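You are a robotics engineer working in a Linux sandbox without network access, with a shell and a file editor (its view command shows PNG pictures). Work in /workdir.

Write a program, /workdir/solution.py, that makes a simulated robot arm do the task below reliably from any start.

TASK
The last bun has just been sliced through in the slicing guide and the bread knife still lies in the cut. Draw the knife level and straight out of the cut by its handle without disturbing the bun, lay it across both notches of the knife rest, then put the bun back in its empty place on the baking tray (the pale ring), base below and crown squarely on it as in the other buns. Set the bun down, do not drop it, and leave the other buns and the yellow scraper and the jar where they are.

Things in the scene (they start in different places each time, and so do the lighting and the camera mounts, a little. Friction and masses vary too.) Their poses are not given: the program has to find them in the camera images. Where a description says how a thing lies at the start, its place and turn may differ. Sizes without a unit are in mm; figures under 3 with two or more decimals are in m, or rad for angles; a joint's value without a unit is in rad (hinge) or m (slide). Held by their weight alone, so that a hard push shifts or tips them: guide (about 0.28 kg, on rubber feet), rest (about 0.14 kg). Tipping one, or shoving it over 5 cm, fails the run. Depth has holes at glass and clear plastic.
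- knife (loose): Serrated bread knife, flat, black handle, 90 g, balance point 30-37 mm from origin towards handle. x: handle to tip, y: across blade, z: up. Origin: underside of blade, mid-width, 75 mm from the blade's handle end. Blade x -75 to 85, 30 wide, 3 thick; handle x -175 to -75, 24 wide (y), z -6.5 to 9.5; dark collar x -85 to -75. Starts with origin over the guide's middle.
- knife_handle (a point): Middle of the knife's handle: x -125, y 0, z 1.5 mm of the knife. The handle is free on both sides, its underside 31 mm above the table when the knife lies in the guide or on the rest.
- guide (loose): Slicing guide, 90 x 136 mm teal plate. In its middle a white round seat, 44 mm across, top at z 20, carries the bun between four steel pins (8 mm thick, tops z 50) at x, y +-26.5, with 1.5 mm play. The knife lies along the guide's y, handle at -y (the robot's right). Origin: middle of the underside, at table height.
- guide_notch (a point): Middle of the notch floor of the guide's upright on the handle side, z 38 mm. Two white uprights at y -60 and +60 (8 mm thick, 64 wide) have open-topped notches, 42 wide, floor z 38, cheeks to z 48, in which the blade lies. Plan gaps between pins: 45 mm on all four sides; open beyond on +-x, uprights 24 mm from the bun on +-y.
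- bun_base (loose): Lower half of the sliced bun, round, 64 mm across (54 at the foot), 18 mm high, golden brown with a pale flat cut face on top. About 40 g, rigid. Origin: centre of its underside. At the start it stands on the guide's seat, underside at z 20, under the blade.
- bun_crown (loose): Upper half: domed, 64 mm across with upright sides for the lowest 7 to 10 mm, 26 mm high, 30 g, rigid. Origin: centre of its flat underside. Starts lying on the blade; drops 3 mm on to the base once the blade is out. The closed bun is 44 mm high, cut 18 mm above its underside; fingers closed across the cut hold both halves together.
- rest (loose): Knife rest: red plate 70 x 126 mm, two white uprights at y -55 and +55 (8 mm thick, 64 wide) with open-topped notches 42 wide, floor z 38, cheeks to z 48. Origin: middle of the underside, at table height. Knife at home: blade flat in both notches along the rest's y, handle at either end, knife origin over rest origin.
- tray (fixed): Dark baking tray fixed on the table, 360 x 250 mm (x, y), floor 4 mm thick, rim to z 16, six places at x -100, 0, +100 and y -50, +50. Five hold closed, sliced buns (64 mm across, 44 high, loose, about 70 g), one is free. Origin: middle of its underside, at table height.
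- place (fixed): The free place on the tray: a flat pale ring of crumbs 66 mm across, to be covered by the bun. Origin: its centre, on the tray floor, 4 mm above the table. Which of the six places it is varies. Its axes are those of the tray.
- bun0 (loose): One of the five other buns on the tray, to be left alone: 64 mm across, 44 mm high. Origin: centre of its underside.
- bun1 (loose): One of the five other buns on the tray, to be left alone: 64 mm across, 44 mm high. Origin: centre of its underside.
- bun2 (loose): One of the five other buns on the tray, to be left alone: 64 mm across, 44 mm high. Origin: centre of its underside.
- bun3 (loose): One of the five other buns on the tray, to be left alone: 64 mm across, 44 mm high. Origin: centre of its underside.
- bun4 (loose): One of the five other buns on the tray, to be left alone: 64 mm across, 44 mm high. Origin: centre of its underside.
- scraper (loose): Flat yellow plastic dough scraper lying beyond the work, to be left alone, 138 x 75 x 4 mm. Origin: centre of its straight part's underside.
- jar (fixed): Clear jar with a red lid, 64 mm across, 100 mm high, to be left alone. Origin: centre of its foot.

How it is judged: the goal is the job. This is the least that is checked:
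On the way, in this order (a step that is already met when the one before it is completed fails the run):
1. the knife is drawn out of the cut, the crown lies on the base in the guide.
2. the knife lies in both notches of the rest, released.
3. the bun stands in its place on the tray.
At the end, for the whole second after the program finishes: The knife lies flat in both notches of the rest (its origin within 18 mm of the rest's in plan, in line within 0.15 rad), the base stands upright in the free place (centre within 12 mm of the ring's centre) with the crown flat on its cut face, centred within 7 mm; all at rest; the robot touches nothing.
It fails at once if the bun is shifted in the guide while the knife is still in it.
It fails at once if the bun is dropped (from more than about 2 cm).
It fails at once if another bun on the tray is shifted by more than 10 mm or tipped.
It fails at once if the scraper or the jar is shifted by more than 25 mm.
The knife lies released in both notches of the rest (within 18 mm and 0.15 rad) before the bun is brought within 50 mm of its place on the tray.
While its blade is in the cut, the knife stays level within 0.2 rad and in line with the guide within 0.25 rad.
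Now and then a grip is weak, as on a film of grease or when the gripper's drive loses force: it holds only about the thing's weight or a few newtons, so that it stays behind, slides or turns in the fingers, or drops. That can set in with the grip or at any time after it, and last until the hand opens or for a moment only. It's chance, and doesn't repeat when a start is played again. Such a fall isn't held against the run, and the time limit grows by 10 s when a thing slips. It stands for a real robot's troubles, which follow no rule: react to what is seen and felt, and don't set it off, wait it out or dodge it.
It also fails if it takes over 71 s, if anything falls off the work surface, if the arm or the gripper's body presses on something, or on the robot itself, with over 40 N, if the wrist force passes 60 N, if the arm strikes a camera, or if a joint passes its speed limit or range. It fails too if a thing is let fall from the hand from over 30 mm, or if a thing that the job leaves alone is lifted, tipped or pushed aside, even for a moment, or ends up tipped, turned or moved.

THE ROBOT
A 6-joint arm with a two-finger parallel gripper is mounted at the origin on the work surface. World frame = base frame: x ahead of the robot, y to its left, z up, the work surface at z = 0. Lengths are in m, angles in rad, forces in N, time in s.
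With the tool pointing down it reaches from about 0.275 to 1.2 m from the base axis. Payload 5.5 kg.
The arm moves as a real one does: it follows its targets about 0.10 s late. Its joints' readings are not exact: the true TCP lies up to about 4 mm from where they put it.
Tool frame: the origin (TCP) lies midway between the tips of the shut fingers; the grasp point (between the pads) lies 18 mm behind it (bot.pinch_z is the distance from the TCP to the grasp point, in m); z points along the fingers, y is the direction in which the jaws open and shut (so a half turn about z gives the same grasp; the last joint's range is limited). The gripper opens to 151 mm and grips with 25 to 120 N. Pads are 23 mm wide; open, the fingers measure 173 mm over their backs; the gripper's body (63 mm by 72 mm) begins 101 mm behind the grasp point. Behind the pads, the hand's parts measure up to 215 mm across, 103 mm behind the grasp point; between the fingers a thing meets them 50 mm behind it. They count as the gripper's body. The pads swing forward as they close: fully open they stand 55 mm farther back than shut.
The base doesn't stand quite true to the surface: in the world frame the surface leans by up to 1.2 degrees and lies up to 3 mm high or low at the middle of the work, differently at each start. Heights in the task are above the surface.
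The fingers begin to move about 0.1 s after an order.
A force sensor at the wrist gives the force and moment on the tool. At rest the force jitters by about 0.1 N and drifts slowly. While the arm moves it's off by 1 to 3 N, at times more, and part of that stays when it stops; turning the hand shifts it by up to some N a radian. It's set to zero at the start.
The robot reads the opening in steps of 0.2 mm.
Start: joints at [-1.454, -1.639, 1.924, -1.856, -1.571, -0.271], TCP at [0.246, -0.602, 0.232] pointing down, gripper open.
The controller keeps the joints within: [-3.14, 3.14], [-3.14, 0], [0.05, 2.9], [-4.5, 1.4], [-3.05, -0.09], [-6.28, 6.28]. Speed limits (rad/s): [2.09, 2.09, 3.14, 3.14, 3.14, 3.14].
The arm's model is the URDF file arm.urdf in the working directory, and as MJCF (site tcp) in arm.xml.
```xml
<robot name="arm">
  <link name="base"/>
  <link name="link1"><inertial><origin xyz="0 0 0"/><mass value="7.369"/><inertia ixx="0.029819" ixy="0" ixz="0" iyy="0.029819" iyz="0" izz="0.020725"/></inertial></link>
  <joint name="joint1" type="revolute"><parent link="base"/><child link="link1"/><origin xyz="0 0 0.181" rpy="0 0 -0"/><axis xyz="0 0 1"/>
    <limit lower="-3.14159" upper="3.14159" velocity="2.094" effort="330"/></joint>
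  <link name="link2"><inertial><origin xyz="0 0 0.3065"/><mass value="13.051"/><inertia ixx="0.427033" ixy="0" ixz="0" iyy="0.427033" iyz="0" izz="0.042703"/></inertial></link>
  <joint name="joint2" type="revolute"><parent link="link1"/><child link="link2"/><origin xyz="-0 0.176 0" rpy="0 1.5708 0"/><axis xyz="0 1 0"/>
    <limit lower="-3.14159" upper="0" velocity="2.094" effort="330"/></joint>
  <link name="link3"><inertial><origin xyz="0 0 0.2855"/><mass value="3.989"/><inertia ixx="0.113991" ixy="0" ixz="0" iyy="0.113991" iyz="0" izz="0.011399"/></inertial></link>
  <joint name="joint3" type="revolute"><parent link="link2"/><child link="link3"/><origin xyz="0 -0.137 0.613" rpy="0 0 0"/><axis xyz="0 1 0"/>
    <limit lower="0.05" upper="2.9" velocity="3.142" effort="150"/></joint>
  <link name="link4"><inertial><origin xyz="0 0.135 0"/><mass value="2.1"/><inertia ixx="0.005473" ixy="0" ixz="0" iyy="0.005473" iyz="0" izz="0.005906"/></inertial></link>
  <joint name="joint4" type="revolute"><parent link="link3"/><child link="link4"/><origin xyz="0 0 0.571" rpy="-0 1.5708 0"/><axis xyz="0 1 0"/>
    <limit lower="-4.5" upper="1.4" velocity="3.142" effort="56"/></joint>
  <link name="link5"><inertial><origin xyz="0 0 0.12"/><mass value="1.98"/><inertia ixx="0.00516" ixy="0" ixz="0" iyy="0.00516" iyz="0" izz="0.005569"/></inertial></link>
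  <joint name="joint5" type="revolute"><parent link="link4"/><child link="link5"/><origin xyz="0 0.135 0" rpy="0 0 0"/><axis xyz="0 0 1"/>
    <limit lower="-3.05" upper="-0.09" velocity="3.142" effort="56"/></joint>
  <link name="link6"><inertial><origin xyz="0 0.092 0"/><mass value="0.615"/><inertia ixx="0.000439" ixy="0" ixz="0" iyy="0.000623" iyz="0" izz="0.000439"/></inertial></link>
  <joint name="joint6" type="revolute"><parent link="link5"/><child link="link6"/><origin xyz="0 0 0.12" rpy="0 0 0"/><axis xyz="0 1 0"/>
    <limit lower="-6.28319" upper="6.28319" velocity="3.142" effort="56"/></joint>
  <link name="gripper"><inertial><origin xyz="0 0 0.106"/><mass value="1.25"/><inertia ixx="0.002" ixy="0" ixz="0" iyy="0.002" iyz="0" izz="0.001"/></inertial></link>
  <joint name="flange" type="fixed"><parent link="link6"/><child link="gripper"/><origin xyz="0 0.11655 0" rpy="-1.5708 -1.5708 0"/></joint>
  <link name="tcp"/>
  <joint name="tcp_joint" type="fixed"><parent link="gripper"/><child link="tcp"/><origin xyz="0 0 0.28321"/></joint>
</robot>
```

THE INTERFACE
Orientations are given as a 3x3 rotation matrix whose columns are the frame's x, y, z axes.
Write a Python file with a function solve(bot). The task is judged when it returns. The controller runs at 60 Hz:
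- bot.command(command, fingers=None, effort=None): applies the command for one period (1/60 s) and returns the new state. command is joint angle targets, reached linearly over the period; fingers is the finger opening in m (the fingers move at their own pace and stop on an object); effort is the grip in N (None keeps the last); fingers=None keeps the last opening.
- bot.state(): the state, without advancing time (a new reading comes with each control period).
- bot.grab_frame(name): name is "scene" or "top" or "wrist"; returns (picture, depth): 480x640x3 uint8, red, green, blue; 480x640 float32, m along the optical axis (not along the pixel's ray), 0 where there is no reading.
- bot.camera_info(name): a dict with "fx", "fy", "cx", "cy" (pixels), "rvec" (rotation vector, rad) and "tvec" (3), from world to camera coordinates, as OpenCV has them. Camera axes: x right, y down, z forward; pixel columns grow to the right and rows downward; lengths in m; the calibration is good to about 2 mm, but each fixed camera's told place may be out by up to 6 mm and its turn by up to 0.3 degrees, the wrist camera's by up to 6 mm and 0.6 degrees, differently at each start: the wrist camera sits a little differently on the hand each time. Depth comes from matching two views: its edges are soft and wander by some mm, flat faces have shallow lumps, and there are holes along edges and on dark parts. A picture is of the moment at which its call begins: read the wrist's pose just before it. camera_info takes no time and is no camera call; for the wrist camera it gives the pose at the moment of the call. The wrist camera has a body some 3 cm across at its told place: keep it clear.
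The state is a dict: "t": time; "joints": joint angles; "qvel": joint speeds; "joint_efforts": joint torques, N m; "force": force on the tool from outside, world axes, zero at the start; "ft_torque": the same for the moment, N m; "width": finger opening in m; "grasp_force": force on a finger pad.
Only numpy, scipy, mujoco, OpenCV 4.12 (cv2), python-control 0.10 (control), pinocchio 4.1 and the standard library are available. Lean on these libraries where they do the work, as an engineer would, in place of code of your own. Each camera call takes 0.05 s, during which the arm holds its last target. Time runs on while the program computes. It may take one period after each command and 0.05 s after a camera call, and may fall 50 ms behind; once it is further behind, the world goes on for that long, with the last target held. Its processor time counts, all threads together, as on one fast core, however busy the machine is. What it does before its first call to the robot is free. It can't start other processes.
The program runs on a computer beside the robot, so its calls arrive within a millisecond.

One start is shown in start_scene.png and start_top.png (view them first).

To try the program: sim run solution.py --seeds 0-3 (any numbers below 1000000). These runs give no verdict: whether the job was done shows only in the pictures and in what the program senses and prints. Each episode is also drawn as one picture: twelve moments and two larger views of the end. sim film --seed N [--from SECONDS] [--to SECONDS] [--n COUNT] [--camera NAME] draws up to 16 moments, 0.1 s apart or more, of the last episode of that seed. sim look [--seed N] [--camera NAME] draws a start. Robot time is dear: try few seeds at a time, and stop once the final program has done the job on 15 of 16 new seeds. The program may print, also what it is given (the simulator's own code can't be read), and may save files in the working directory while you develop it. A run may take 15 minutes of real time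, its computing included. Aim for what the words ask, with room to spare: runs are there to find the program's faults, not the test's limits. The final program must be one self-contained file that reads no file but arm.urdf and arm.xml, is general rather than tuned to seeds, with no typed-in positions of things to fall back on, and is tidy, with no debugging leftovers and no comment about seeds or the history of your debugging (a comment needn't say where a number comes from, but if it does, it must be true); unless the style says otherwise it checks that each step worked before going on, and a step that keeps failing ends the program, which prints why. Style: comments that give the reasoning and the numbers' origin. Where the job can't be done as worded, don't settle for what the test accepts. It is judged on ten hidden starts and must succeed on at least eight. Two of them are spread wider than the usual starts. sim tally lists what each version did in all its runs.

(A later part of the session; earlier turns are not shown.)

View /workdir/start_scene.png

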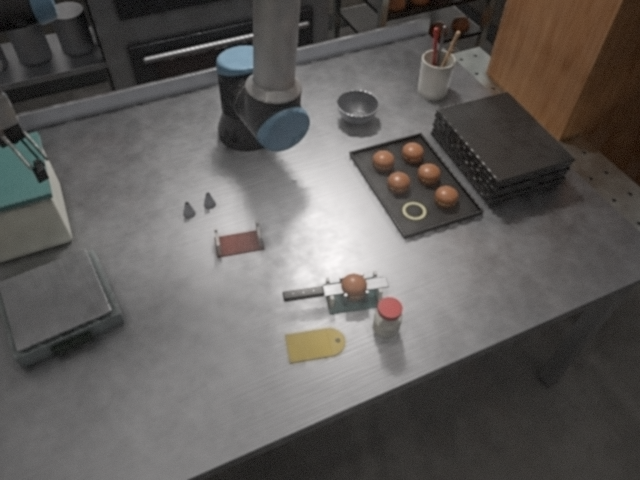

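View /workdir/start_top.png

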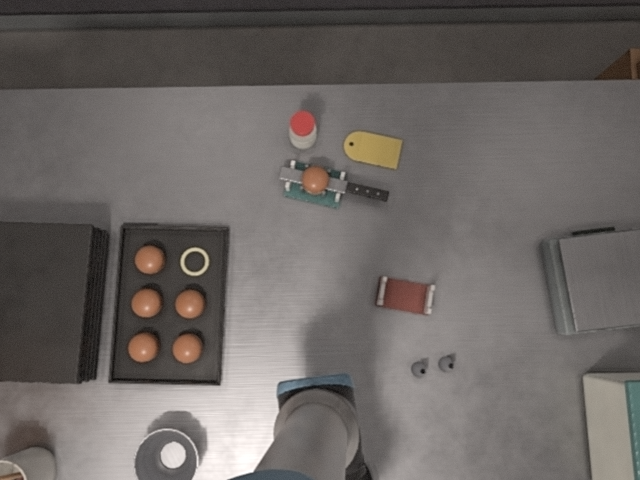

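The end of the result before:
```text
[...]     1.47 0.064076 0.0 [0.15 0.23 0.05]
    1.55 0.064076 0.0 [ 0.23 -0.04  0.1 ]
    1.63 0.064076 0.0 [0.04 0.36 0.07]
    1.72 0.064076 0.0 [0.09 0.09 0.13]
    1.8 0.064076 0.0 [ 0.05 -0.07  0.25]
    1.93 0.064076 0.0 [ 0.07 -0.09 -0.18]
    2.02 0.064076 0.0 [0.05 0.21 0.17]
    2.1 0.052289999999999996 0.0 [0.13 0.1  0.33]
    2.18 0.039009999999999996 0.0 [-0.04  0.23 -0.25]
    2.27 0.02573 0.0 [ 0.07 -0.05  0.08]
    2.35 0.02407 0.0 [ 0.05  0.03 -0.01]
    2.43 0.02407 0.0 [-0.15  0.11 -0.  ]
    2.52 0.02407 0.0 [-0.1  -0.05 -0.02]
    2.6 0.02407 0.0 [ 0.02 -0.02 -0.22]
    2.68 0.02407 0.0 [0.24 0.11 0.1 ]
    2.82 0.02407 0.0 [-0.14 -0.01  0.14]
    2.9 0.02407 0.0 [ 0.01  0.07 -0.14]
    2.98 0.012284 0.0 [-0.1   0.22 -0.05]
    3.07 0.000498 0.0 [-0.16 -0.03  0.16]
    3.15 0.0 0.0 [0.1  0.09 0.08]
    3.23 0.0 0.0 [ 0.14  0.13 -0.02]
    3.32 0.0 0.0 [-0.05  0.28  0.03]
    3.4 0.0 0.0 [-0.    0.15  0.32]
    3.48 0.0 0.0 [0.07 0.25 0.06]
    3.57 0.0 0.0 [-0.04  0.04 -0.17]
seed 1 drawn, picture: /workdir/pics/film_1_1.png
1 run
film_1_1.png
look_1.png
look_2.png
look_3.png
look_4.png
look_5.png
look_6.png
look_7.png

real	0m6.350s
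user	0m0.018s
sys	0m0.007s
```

```bash
cd /workdir; cat > v0.py <<'E'
import pickle,cv2,numpy as np
o=pickle.load(open('d/p0.pkl','rb'))
def dv(d,a,b):
    v=cv2.applyColorMap(np.clip((d-a)/(b-a)*255,0,255).astype(np.uint8),cv2.COLORMAP_TURBO); v[d==0]=0; return v
r1=[o[k][1][...,::-1] for k in (0.064,0.024,0.0)]
r2=[dv(o[k][2],.1,.5) for k in (0.064,0.0)]+[dv(o['top'][2],1.05,1.3)]
cv2.imwrite('m.png',np.vstack([np.hstack(r1),np.hstack(r2)]))
E
python v0.py
```

View /workdir/m.png

View /workdir/pics/film_1_1.png

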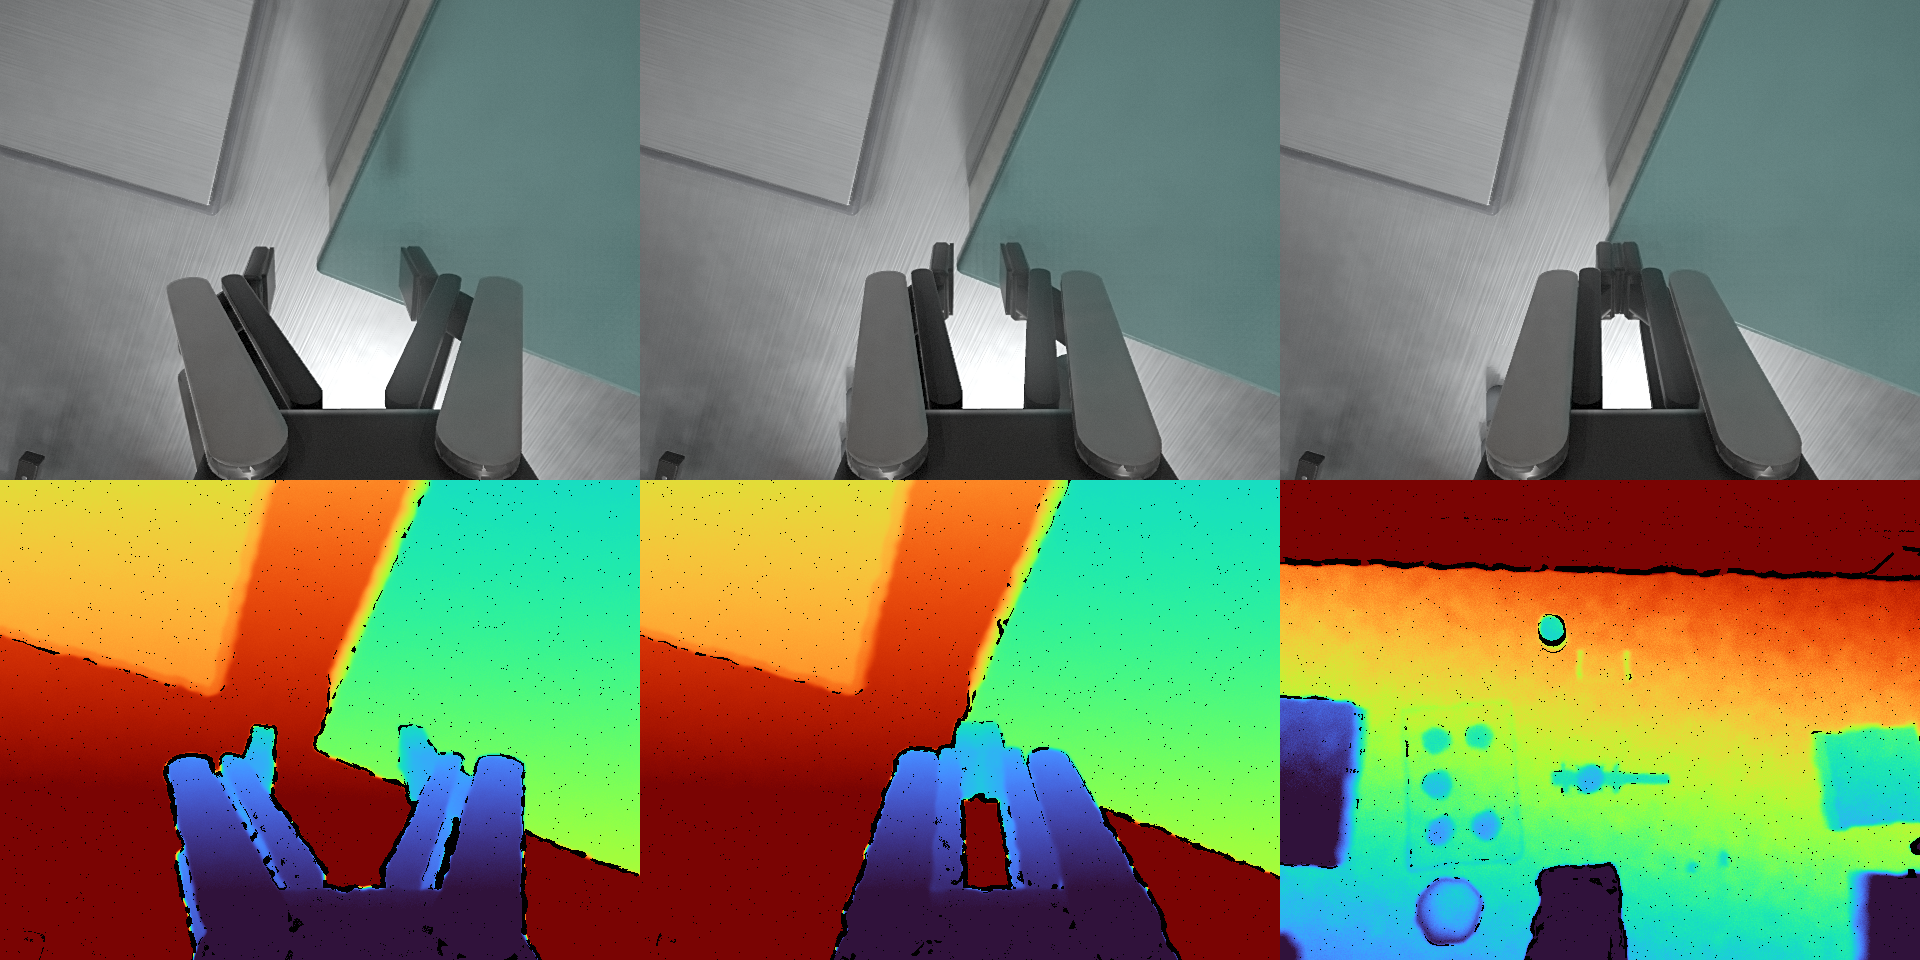

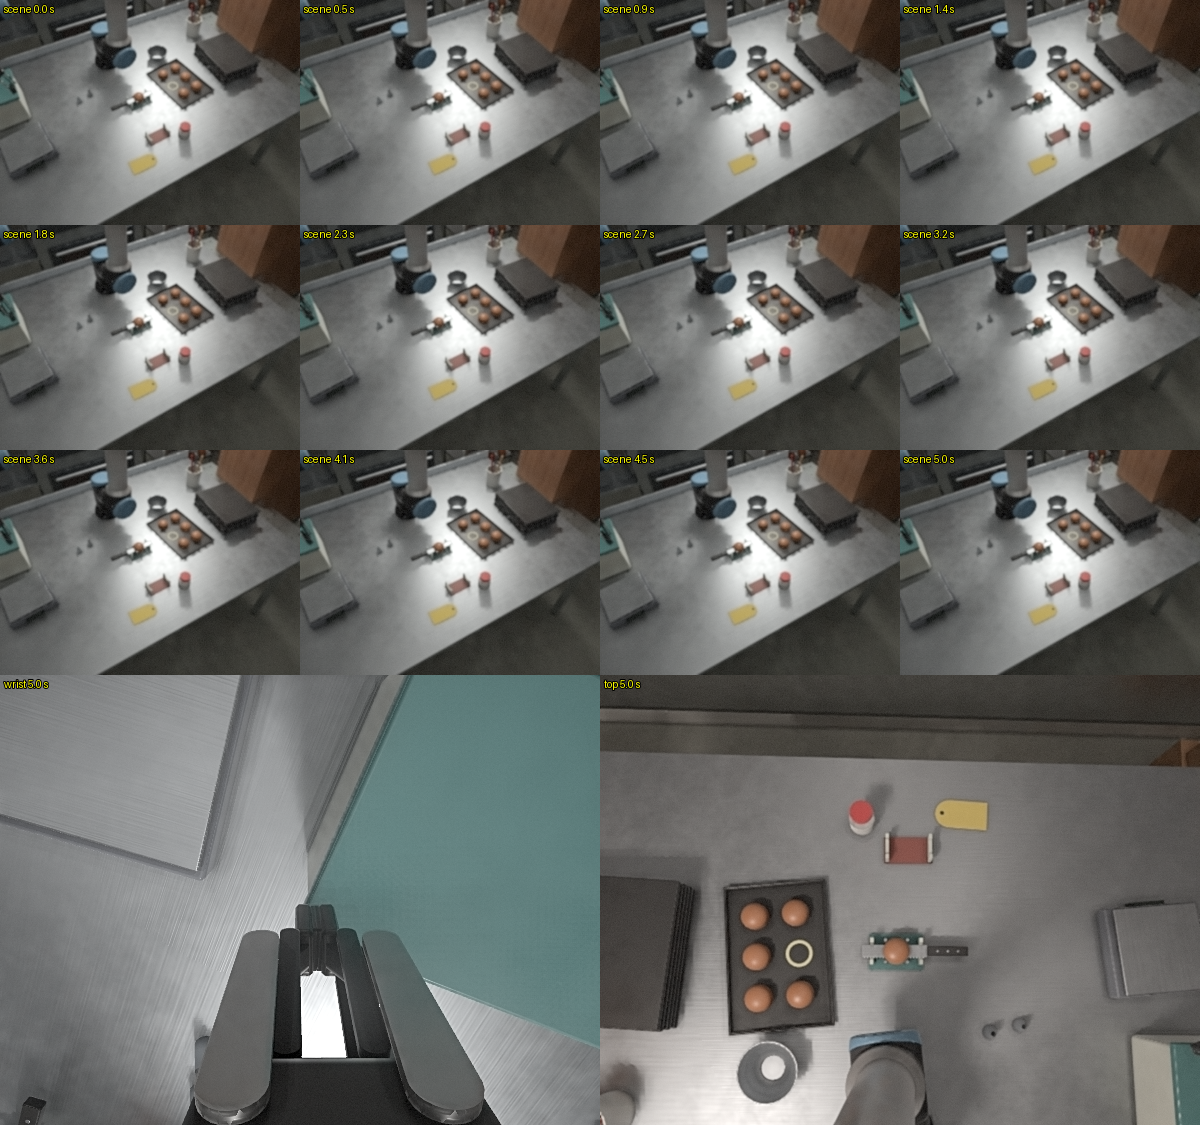

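```bash
cd /workdir; cat > base.py <<'E'
import numpy as np, cv2, mujoco
from scipy.spatial.transform import Rotation as Rot
class Kin:
    def __init__(s):
        s.m=mujoco.MjModel.from_xml_path('arm.xml'); s.d=mujoco.MjData(s.m)
    def fk(s,q):
        s.d.qpos[:]=q; mujoco.mj_kinematics(s.m,s.d)
        return s.d.site_xpos[0].copy(), s.d.site_xmat[0].reshape(3,3).copy()
    def ik(s,p,R,q):
        q=q.copy(); J=np.zeros((6,6))
        for _ in range(20):
            p0,R0=s.fk(q); e=np.r_[p-p0,cv2.Rodrigues(R@R0.T)[0].ravel()]
            if abs(e).max()<1e-5: break
            mujoco.mj_comPos(s.m,s.d); mujoco.mj_jacSite(s.m,s.d,J[:3],J[3:],0)
            q+=np.linalg.solve(J,e)
        return q
def down(y): c,s=np.cos(y),np.sin(y); return np.array([[c,s,0],[s,-c,0],[0,0,-1.]])
def campose(i):
    R=cv2.Rodrigues(np.array(i['rvec']))[0].T; return -R@np.array(i['tvec']),R
def cloud(i,d,pose=None):
    c,R=pose or campose(i); v,u=np.mgrid[:480,:640]
    return np.dstack([(u-i['cx'])/i['fx']*d,(v-i['cy'])/i['fy']*d,d])@R.T+c
def plane(P):
    P=P[abs(P[:,2])<.03]; A=np.c_[P[:,:2],np.ones(len(P))]; k=np.ones(len(P),bool)
    for t in (.012,.006,.004,.003,.003):
        c=np.linalg.lstsq(A[k],P[k,2],rcond=None)[0]; k=abs(A@c-P[:,2])<t
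    return c
def survey(i,rgb,d):
    P=cloud(i,d); ok=(d>0)&(P[...,0]>.2)&(P[...,0]<.95)&(abs(P[...,1])<.55)
    c=plane(P[ok][::5]); h=P[...,2]-P[...,0]*c[0]-P[...,1]*c[1]-c[2]
    H,S,V=cv2.split(cv2.cvtColor(rgb,cv2.COLOR_RGB2HSV))
    def big(m):
        n,l,st,_=cv2.connectedComponentsWithStats(cv2.morphologyEx(m.astype(np.uint8),cv2.MORPH_CLOSE,np.ones((3,3))))
        return [(l==k)&m for k in 1+np.argsort(-st[1:,4])]
    teal=ok&(H>70)&(H<105)&(S>60)&(h<.03); g=np.median(P[teal],0)
    bun=ok&(H>5)&(H<20)&(S>90)&(h>.035)&(np.linalg.norm(P[...,:2]-g[:2],axis=2)<.08); g=P[bun].mean(0)
    hd=ok&(V<80)&(h>.035)&(h<.06)&(abs(np.linalg.norm(P[...,:2]-g[:2],axis=2)-.125)<.04)&(P[...,1]<g[1]-.06); v=g-P[big(hd)[0]].mean(0)
    red=big(ok&((H<8)|(H>170))&(S>80)&(h<.015))[0]; r=P[red].mean(0); e=np.linalg.eigh(np.cov(P[red][:,:2].T))[1][:,1]; e*=np.sign(e[1])
    ring=[m for m in big(ok&(H>15)&(H<40)&(S>35)&(V>110)&(h<.015)) if 80<m.sum()<500][0]
    return c,g,np.arctan2(v[1],v[0]),r,np.arctan2(e[1],e[0]),P[ring].mean(0)
E
cat > probe1.py <<'E'
import sys,pickle,time; sys.path.insert(0,'/workdir')
exec(open('/workdir/base.py').read())
def solve(bot):
    K=Kin(); st={'q':np.array(bot.state()['joints'])}; out=[]
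    p,R=K.fk(st['q']); st['p']=p; st['y']=np.arctan2(R[1,0],R[0,0])
    def snap(tag,n='wrist'):
        s=bot.state(); i=bot.camera_info(n); out.append((tag,i,*bot.grab_frame(n),s)); return out[-1][1:4]
    def hold(T,w=None):
        for k in range(int(T*60)): bot.command(st['q'],fingers=w)
    def go(p,y,T,w=None):
        n=int(T*60); p=np.array(p)
        for k in range(1,n+1):
            u=k/n; u=u**3*(10-15*u+6*u*u)
            st['q']=K.ik(st['p']+u*(p-st['p']),down(st['y']+u*(y-st['y'])),st['q']); bot.command(st['q'],fingers=w)
        st['p'],st['y']=p,y; hold(.4)
    c,g,gy,r,ry,ring=survey(*snap('top','top')); snap('scene','scene'); snap('start'); print(c,g,gy,r,ry,ring)
    u=lambda y:np.array([np.cos(y),np.sin(y),0]); at=lambda p,z:np.r_[p[:2],z]
    go(at(g-.06*u(gy),.22),gy,2.2,0.); snap('shut')
    hold(.5,.05); snap('w50'); hold(.5,.078); snap('w78'); 
    go(at(g-.06*u(gy),.12),gy,.8,.11); snap('g0')
    go(at(g-.105*u(gy),.08),gy,.8,.05); snap('g1')
    go(at(g-.04*u(gy-1.57),.13),gy-1.57,1.3,.11); snap('g2')
    go(at(g-.04*u(gy-3.14),.13),gy-3.14,1.3,.11); snap('g3')
    go(at(r-.04*u(ry),.15),ry,2.5); snap('rest')
    go(at(ring-.04*u(0),.14),0,2); snap('ring'); snap('top2','top')
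    pickle.dump(out,open('d/p1_%d.pkl'%(g[0]*1e4),'wb'))
E
python -c "
from base import *;import pickle
print(survey(*pickle.load(open('d/p0.pkl','rb'))['top']))" && sim run probe1.py --seeds 2,3,5; ls d
```

```text
(array([-0.01898928,  0.00462073,  0.00847929]), array([0.43344368, 0.00991627, 0.05952103]), np.float64(1.582649248904542), array([ 6.94323638e-01, -1.77706796e-02, -8.21247368e-05]), np.float64(1.5725592765661005), array([0.42488644, 0.25165441, 0.00476388]))
seed 2: ran (16.65 s)
  peaks (forces smoothed over 0.04 s; joint_speed as a share of its limit): {'wrist_N': 1.85, 'joint_speed': 0.78}
  printed:
    [0.00225741 0.01615408 0.00176823] [ 0.42670025 -0.1018637   0.06049936] 1.4170277135814564 [ 0.60174588 -0.09157623  0.00733635] 1.4013861215106818 [0.34793017 0.37768607 0.01213122]
seed 3: ran (16.65 s)
  peaks (forces smoothed over 0.04 s; joint_speed as a share of its limit): {'wrist_N': 1.83, 'joint_speed': 0.82}
  printed:
    [ 0.01800571  0.00268663 -0.01266635] [ 0.56507899 -0.03799558  0.05707156] 1.3434035211797541 [ 0.69316799 -0.05336746  0.00492186] 1.6008544402506188 [ 5.12401173e-01  2.69424346e-01 -1.73993137e-05]
seed 5: ran (16.65 s)
  peaks (forces smoothed over 0.04 s; joint_speed as a share of its limit): {'wrist_N': 1.82, 'joint_speed': 0.76}
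  printed:
    [-0.0025347   0.01887589  0.00516526] [ 0.50511937 -0.12653331  0.0573593 ] 1.5560449358162725 [0.54967159 0.06529883 0.01055667] 1.4130342314821835 [0.33256755 0.26020621 0.01227323]
seed 2 drawn, picture: /workdir/pics/film_4_2.png
seed 3 drawn, picture: /workdir/pics/film_4_3.png
seed 5 drawn, picture: /workdir/pics/film_4_5.png
3 run
p0.pkl
p1_4267.pkl
p1_5051.pkl
p1_5650.pkl
```

```bash
cd /workdir; cat > v1.py <<'E'
import pickle,cv2,numpy as np,glob
from base import *
K=Kin()
def dv(d,a,b):
    v=cv2.applyColorMap(np.clip((d-a)/(b-a)*255,0,255).astype(np.uint8),cv2.COLORMAP_TURBO); v[d==0]=0; return v
for f in sorted(glob.glob('d/p1*')):
    o={x[0]:x[1:] for x in pickle.load(open(f,'rb'))}
    for k in o:
        if k[:3] in('top','sce'): continue
        i,rgb,d,s=o[k]; p,R=K.fk(s['joints']); c,Rc=campose(i)
        P=cloud(i,d); pl=plane(P[d>.1][::7])
        print(f,k,np.round(R.T@(c-p)*1e3,2),np.round(np.degrees(Rot.from_matrix(R.T@Rc).as_euler('ZYX')),2),round(i['fx'],1),'plane',np.round(pl*1e3,1),round((pl@[c[0],c[1],1])*1e3,1),np.round(s['force'],1))
o={x[0]:x[1:] for x in pickle.load(open('d/p1_5051.pkl','rb'))}
ks=['g0','g1','g2','shut','rest','ring']
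I=[o[k][1][...,::-1] for k in ks]
cv2.imwrite('m.png',np.vstack([np.hstack(I[:3]),np.hstack(I[3:])]))
I=[dv(cloud(o[k][0],o[k][2])[...,2]*(o[k][2]>0),-.005,.075) for k in ks]
cv2.imwrite('m2.png',np.vstack([np.hstack(I[:3]),np.hstack(I[3:])]))
E
python v1.py
```

View /workdir/m.png

View /workdir/m2.png

```text
d/p1_4267.pkl start [  89.18  -13.03 -223.42] [ 8.997e+01 -2.000e-02 -1.911e+01] 451.5 plane [ 2.1  3.8 -7.6] -9.5 [ 0.1 -0.1 -0.2]
d/p1_4267.pkl shut [  89.17  -13.04 -223.4 ] [ 8.997e+01 -2.000e-02 -1.912e+01] 451.5 plane [15.   8.7 -8.4] -2.7 [-0.   0.  -0.1]
d/p1_4267.pkl w50 [  89.16  -13.03 -223.41] [ 8.997e+01 -2.000e-02 -1.912e+01] 451.5 plane [15.1  8.7 -8.4] -2.7 [-0.  -0.1 -0.2]
d/p1_4267.pkl w78 [  89.18  -13.04 -223.4 ] [ 8.997e+01 -2.000e-02 -1.912e+01] 451.5 plane [15.1  8.7 -8.4] -2.7 [-0.1 -0.   0. ]
d/p1_4267.pkl g0 [  89.17  -13.03 -223.41] [ 8.998e+01 -2.000e-02 -1.912e+01] 451.5 plane [15.3  8.9 -8.2] -2.4 [ 0.2  0.1 -0. ]
d/p1_4267.pkl g1 [  89.16  -13.02 -223.41] [ 8.997e+01 -2.000e-02 -1.912e+01] 451.5 plane [14.6  8.2 -8. ] -3.0 [-0.2  0.4  0.1]
d/p1_4267.pkl g2 [  89.17  -13.03 -223.43] [ 8.997e+01 -2.000e-02 -1.911e+01] 451.5 plane [ 9.9  5.7 -6. ] -1.8 [ 0.1 -0.2  0. ]
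d/p1_4267.pkl g3 [  89.17  -13.03 -223.41] [ 8.997e+01 -2.000e-02 -1.912e+01] 451.5 plane [ 7.1 11.5 -4.3] -3.0 [-0.3 -0.5  0.2]
d/p1_4267.pkl rest [  89.17  -13.03 -223.42] [ 8.997e+01 -2.000e-02 -1.912e+01] 451.5 plane [ 16.7  11.2 -10. ] -0.5 [-0.   0.1 -0.1]
d/p1_4267.pkl ring [  89.18  -13.02 -223.41] [ 8.998e+01 -2.000e-02 -1.911e+01] 451.5 plane [20.7 13.7 -5.6] 8.0 [ 0.1  0.  -0.2]
d/p1_5051.pkl start [  89.17  -13.05 -223.42] [ 8.997e+01 -2.000e-02 -1.912e+01] 451.5 plane [ 1.7  8.3 -4.7] -9.9 [ 0.1  0.1 -0.1]
d/p1_5051.pkl shut [  89.17  -13.02 -223.41] [ 8.997e+01 -2.000e-02 -1.912e+01] 451.5 plane [ 7.9 13.7 -4.6] -2.0 [ 0.  -0.7  0.2]
d/p1_5051.pkl w50 [  89.17  -13.04 -223.4 ] [ 8.997e+01 -2.000e-02 -1.912e+01] 451.5 plane [ 7.8 13.7 -4.5] -2.0 [ 0.1 -0.8  0.3]
d/p1_5051.pkl w78 [  89.17  -13.04 -223.42] [ 8.997e+01 -2.000e-02 -1.912e+01] 451.5 plane [ 8.  13.8 -4.6] -2.0 [-0.  -1.   0.1]
d/p1_5051.pkl g0 [  89.16  -13.03 -223.41] [ 8.997e+01 -2.000e-02 -1.912e+01] 451.5 plane [ 7.6 13.5 -5. ] -2.5 [ 0.4 -0.4 -0.2]
d/p1_5051.pkl g1 [  89.18  -13.03 -223.41] [ 8.997e+01 -2.000e-02 -1.912e+01] 451.5 plane [ 7.4 13.  -5.2] -3.4 [ 0.6 -0.6  0. ]
d/p1_5051.pkl g2 [  89.17  -13.03 -223.41] [ 8.998e+01 -2.000e-02 -1.912e+01] 451.5 plane [ 7.7 13.3 -4.6] -1.8 [-0.  -0.3 -0.2]
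d/p1_5051.pkl g3 [  89.16  -13.03 -223.42] [ 8.997e+01 -2.000e-02 -1.911e+01] 451.5 plane [ 7.6 14.2 -4.4] -3.0 [ 0.2 -0.3  0.3]
d/p1_5051.pkl rest [  89.17  -13.03 -223.4 ] [ 8.997e+01 -2.000e-02 -1.912e+01] 451.5 plane [ 8.9 16.2 -5.2] 1.6 [ 0.3 -0.8 -0.1]
d/p1_5051.pkl ring [  89.18  -13.03 -223.43] [ 8.997e+01 -2.000e-02 -1.911e+01] 451.5 plane [16.3 23.6 -6.2] 6.4 [-0.5 -0.5  0.4]
d/p1_5650.pkl start [  89.18  -13.04 -223.41] [ 8.997e+01 -2.000e-02 -1.911e+01] 451.5 plane [ 25.8   1.9 -11.6] -5.4 [-0.1 -0.1 -0.1]
d/p1_5650.pkl shut [  89.17  -13.03 -223.42] [ 8.997e+01 -2.000e-02 -1.912e+01] 451.5 plane [ 22.9   1.8 -10.3] 2.5 [-0.6 -0.4 -0.7]
d/p1_5650.pkl w50 [  89.17  -13.04 -223.41] [ 8.997e+01 -2.000e-02 -1.912e+01] 451.5 plane [ 23.    1.8 -10.3] 2.5 [-0.2 -0.6 -0.6]
d/p1_5650.pkl w78 [  89.17  -13.03 -223.41] [ 8.997e+01 -2.000e-02 -1.912e+01] 451.5 plane [ 23.    1.8 -10.3] 2.5 [-0.3 -0.7 -0.5]
d/p1_5650.pkl g0 [  89.16  -13.02 -223.41] [ 8.997e+01 -2.000e-02 -1.912e+01] 451.5 plane [ 23.3   1.7 -10.6] 2.4 [-0.3 -0.1 -0.1]
d/p1_5650.pkl g1 [  89.17  -13.03 -223.41] [ 8.997e+01 -2.000e-02 -1.912e+01] 451.5 plane [ 22.3   1.2 -10.4] 1.8 [-0.2  0.3 -0.4]
d/p1_5650.pkl g2 [  89.18  -13.03 -223.44] [ 8.997e+01 -2.000e-02 -1.911e+01] 451.5 plane [ 26.2  10.3 -11.8] 3.9 [-0.  -0.2 -0.7]
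d/p1_5650.pkl g3 [  89.17  -13.03 -223.4 ] [ 8.997e+01 -2.000e-02 -1.911e+01] 451.5 plane [ 34.8   5.4 -16.9] 2.3 [ 0.  -0.1 -0.2]
d/p1_5650.pkl rest [  89.17  -13.03 -223.41] [ 8.997e+01 -2.000e-02 -1.912e+01] 451.5 plane [ 23.7   0.5 -10.9] 5.2 [-0.3 -0.2 -0.5]
d/p1_5650.pkl ring [  89.17  -13.03 -223.39] [ 8.997e+01 -2.000e-02 -1.912e+01] 451.5 plane [ 32.4  18.1 -16.5] 6.8 [-0.3 -0.1 -0.3]
```

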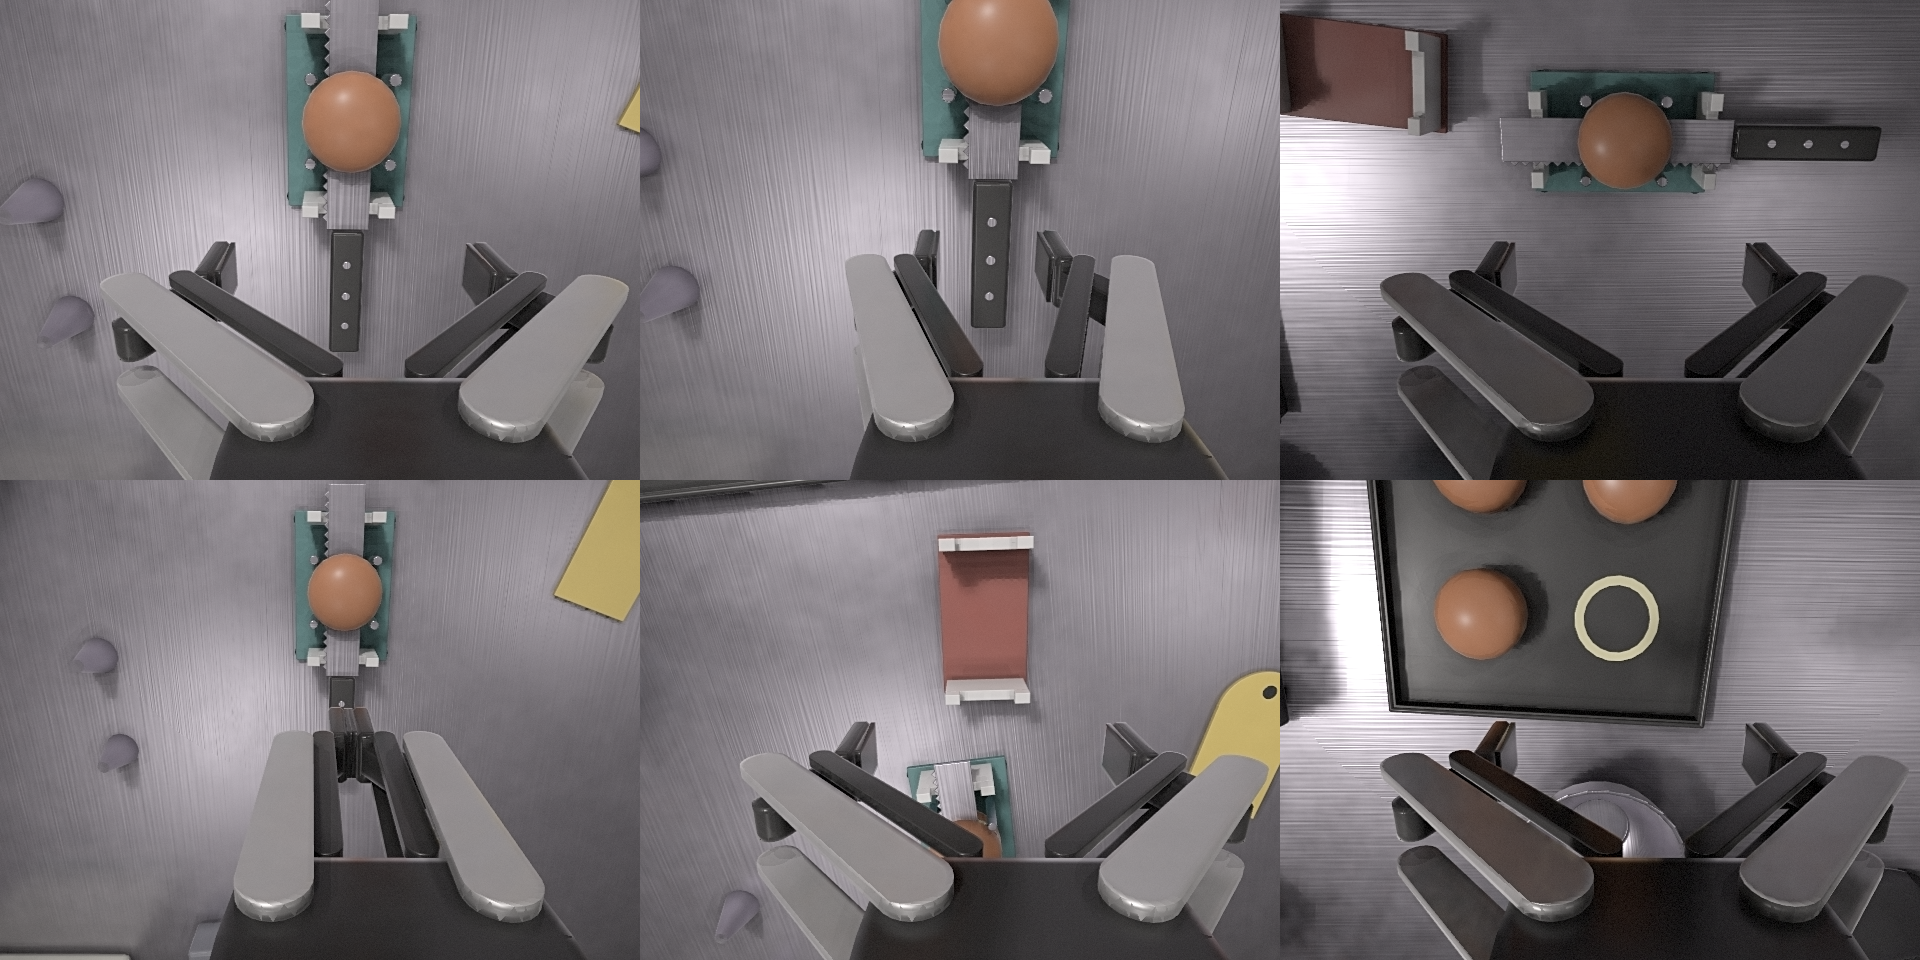

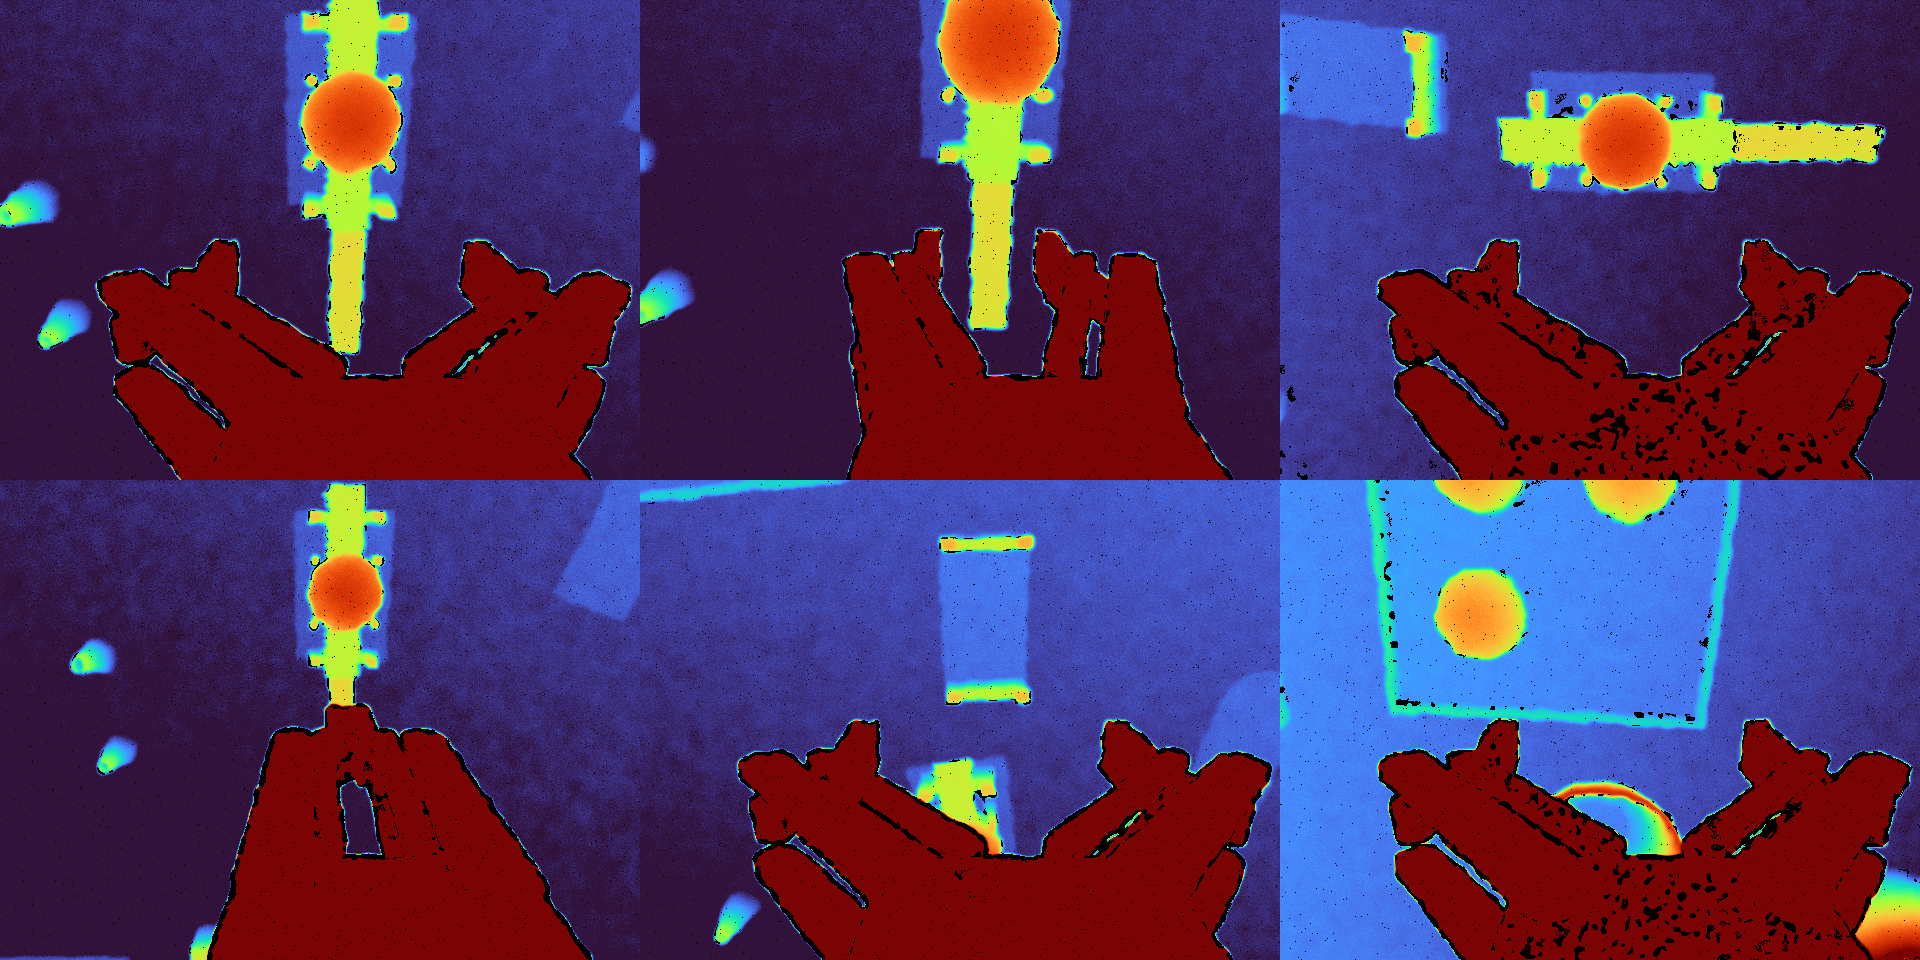

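```bash
cd /workdir; cat > v2.py <<'E'
import pickle,cv2,numpy as np,glob
from base import *
import matplotlib.pyplot as plt
K=Kin()
fig,ax=plt.subplots(4,4,figsize=(20,18))
for r,f in enumerate(sorted(glob.glob('d/p1*'))):
    o={x[0]:x[1:] for x in pickle.load(open(f,'rb'))}
    ax[r,0].imshow(o['shut'][1]); ax[r,0].set_xlim(290,400); ax[r,0].set_ylim(320,210)
    ax[r,1].imshow(o['shut'][2],vmin=.19,vmax=.25); ax[r,1].set_xlim(290,400); ax[r,1].set_ylim(320,210)
    for k in ('shut','w50','w78','g0','start'):
        i,rgb,d,s=o[k]; p,R=K.fk(s['joints']); T=(cloud(i,d)[d>0]-p)@R*1e3
        T=T[(T[:,2]>-100)&(T[:,2]<20)&(abs(T[:,0])<40)]
        ax[r,2].plot(T[:,1],-T[:,2],',')
        if k=='shut': ax[r,3].plot(T[:,0],-T[:,2],',')
    ax[r,2].grid();ax[r,3].grid(); ax[r,2].set_aspect(1)
o=pickle.load(open('d/p1_5051.pkl','rb')); o={x[0]:x[1:] for x in o}
ax[3,0].imshow(o['w78'][1][200:340,220:480])
for k in ('g0','g2','g3'):
    i,rgb,d,s=o[k]; P=cloud(i,d)[d>0]; P[:,2]-=plane(P[::5])@np.c_[P[:,:2],np.ones(len(P))].T; b=P[(P[:,2]>.055)&(P[:,2]<.07)&(np.hypot(P[:,0]-.505,P[:,1]+.1265)<.05)].mean(0); print(b)
    rr=np.hypot(*(P[:,:2]-b[:2]).T); ax[3,1].plot(rr[rr<.045]*1e3,P[rr<.045,2]*1e3,',')
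ax[3,1].grid()
ax[3,2].imshow(o['top'][1][200:320,240:460]); ax[3,3].imshow(o['g2'][1][50:220,200:620])
plt.tight_layout(); plt.savefig('m.png',dpi=90)
E
python v2.py
```

View /workdir/m.png

```text
[ 0.51101631 -0.12206067  0.06224422]
[ 0.51634733 -0.12934841  0.06228798]
[ 0.50849288 -0.13464341  0.0622687 ]
```

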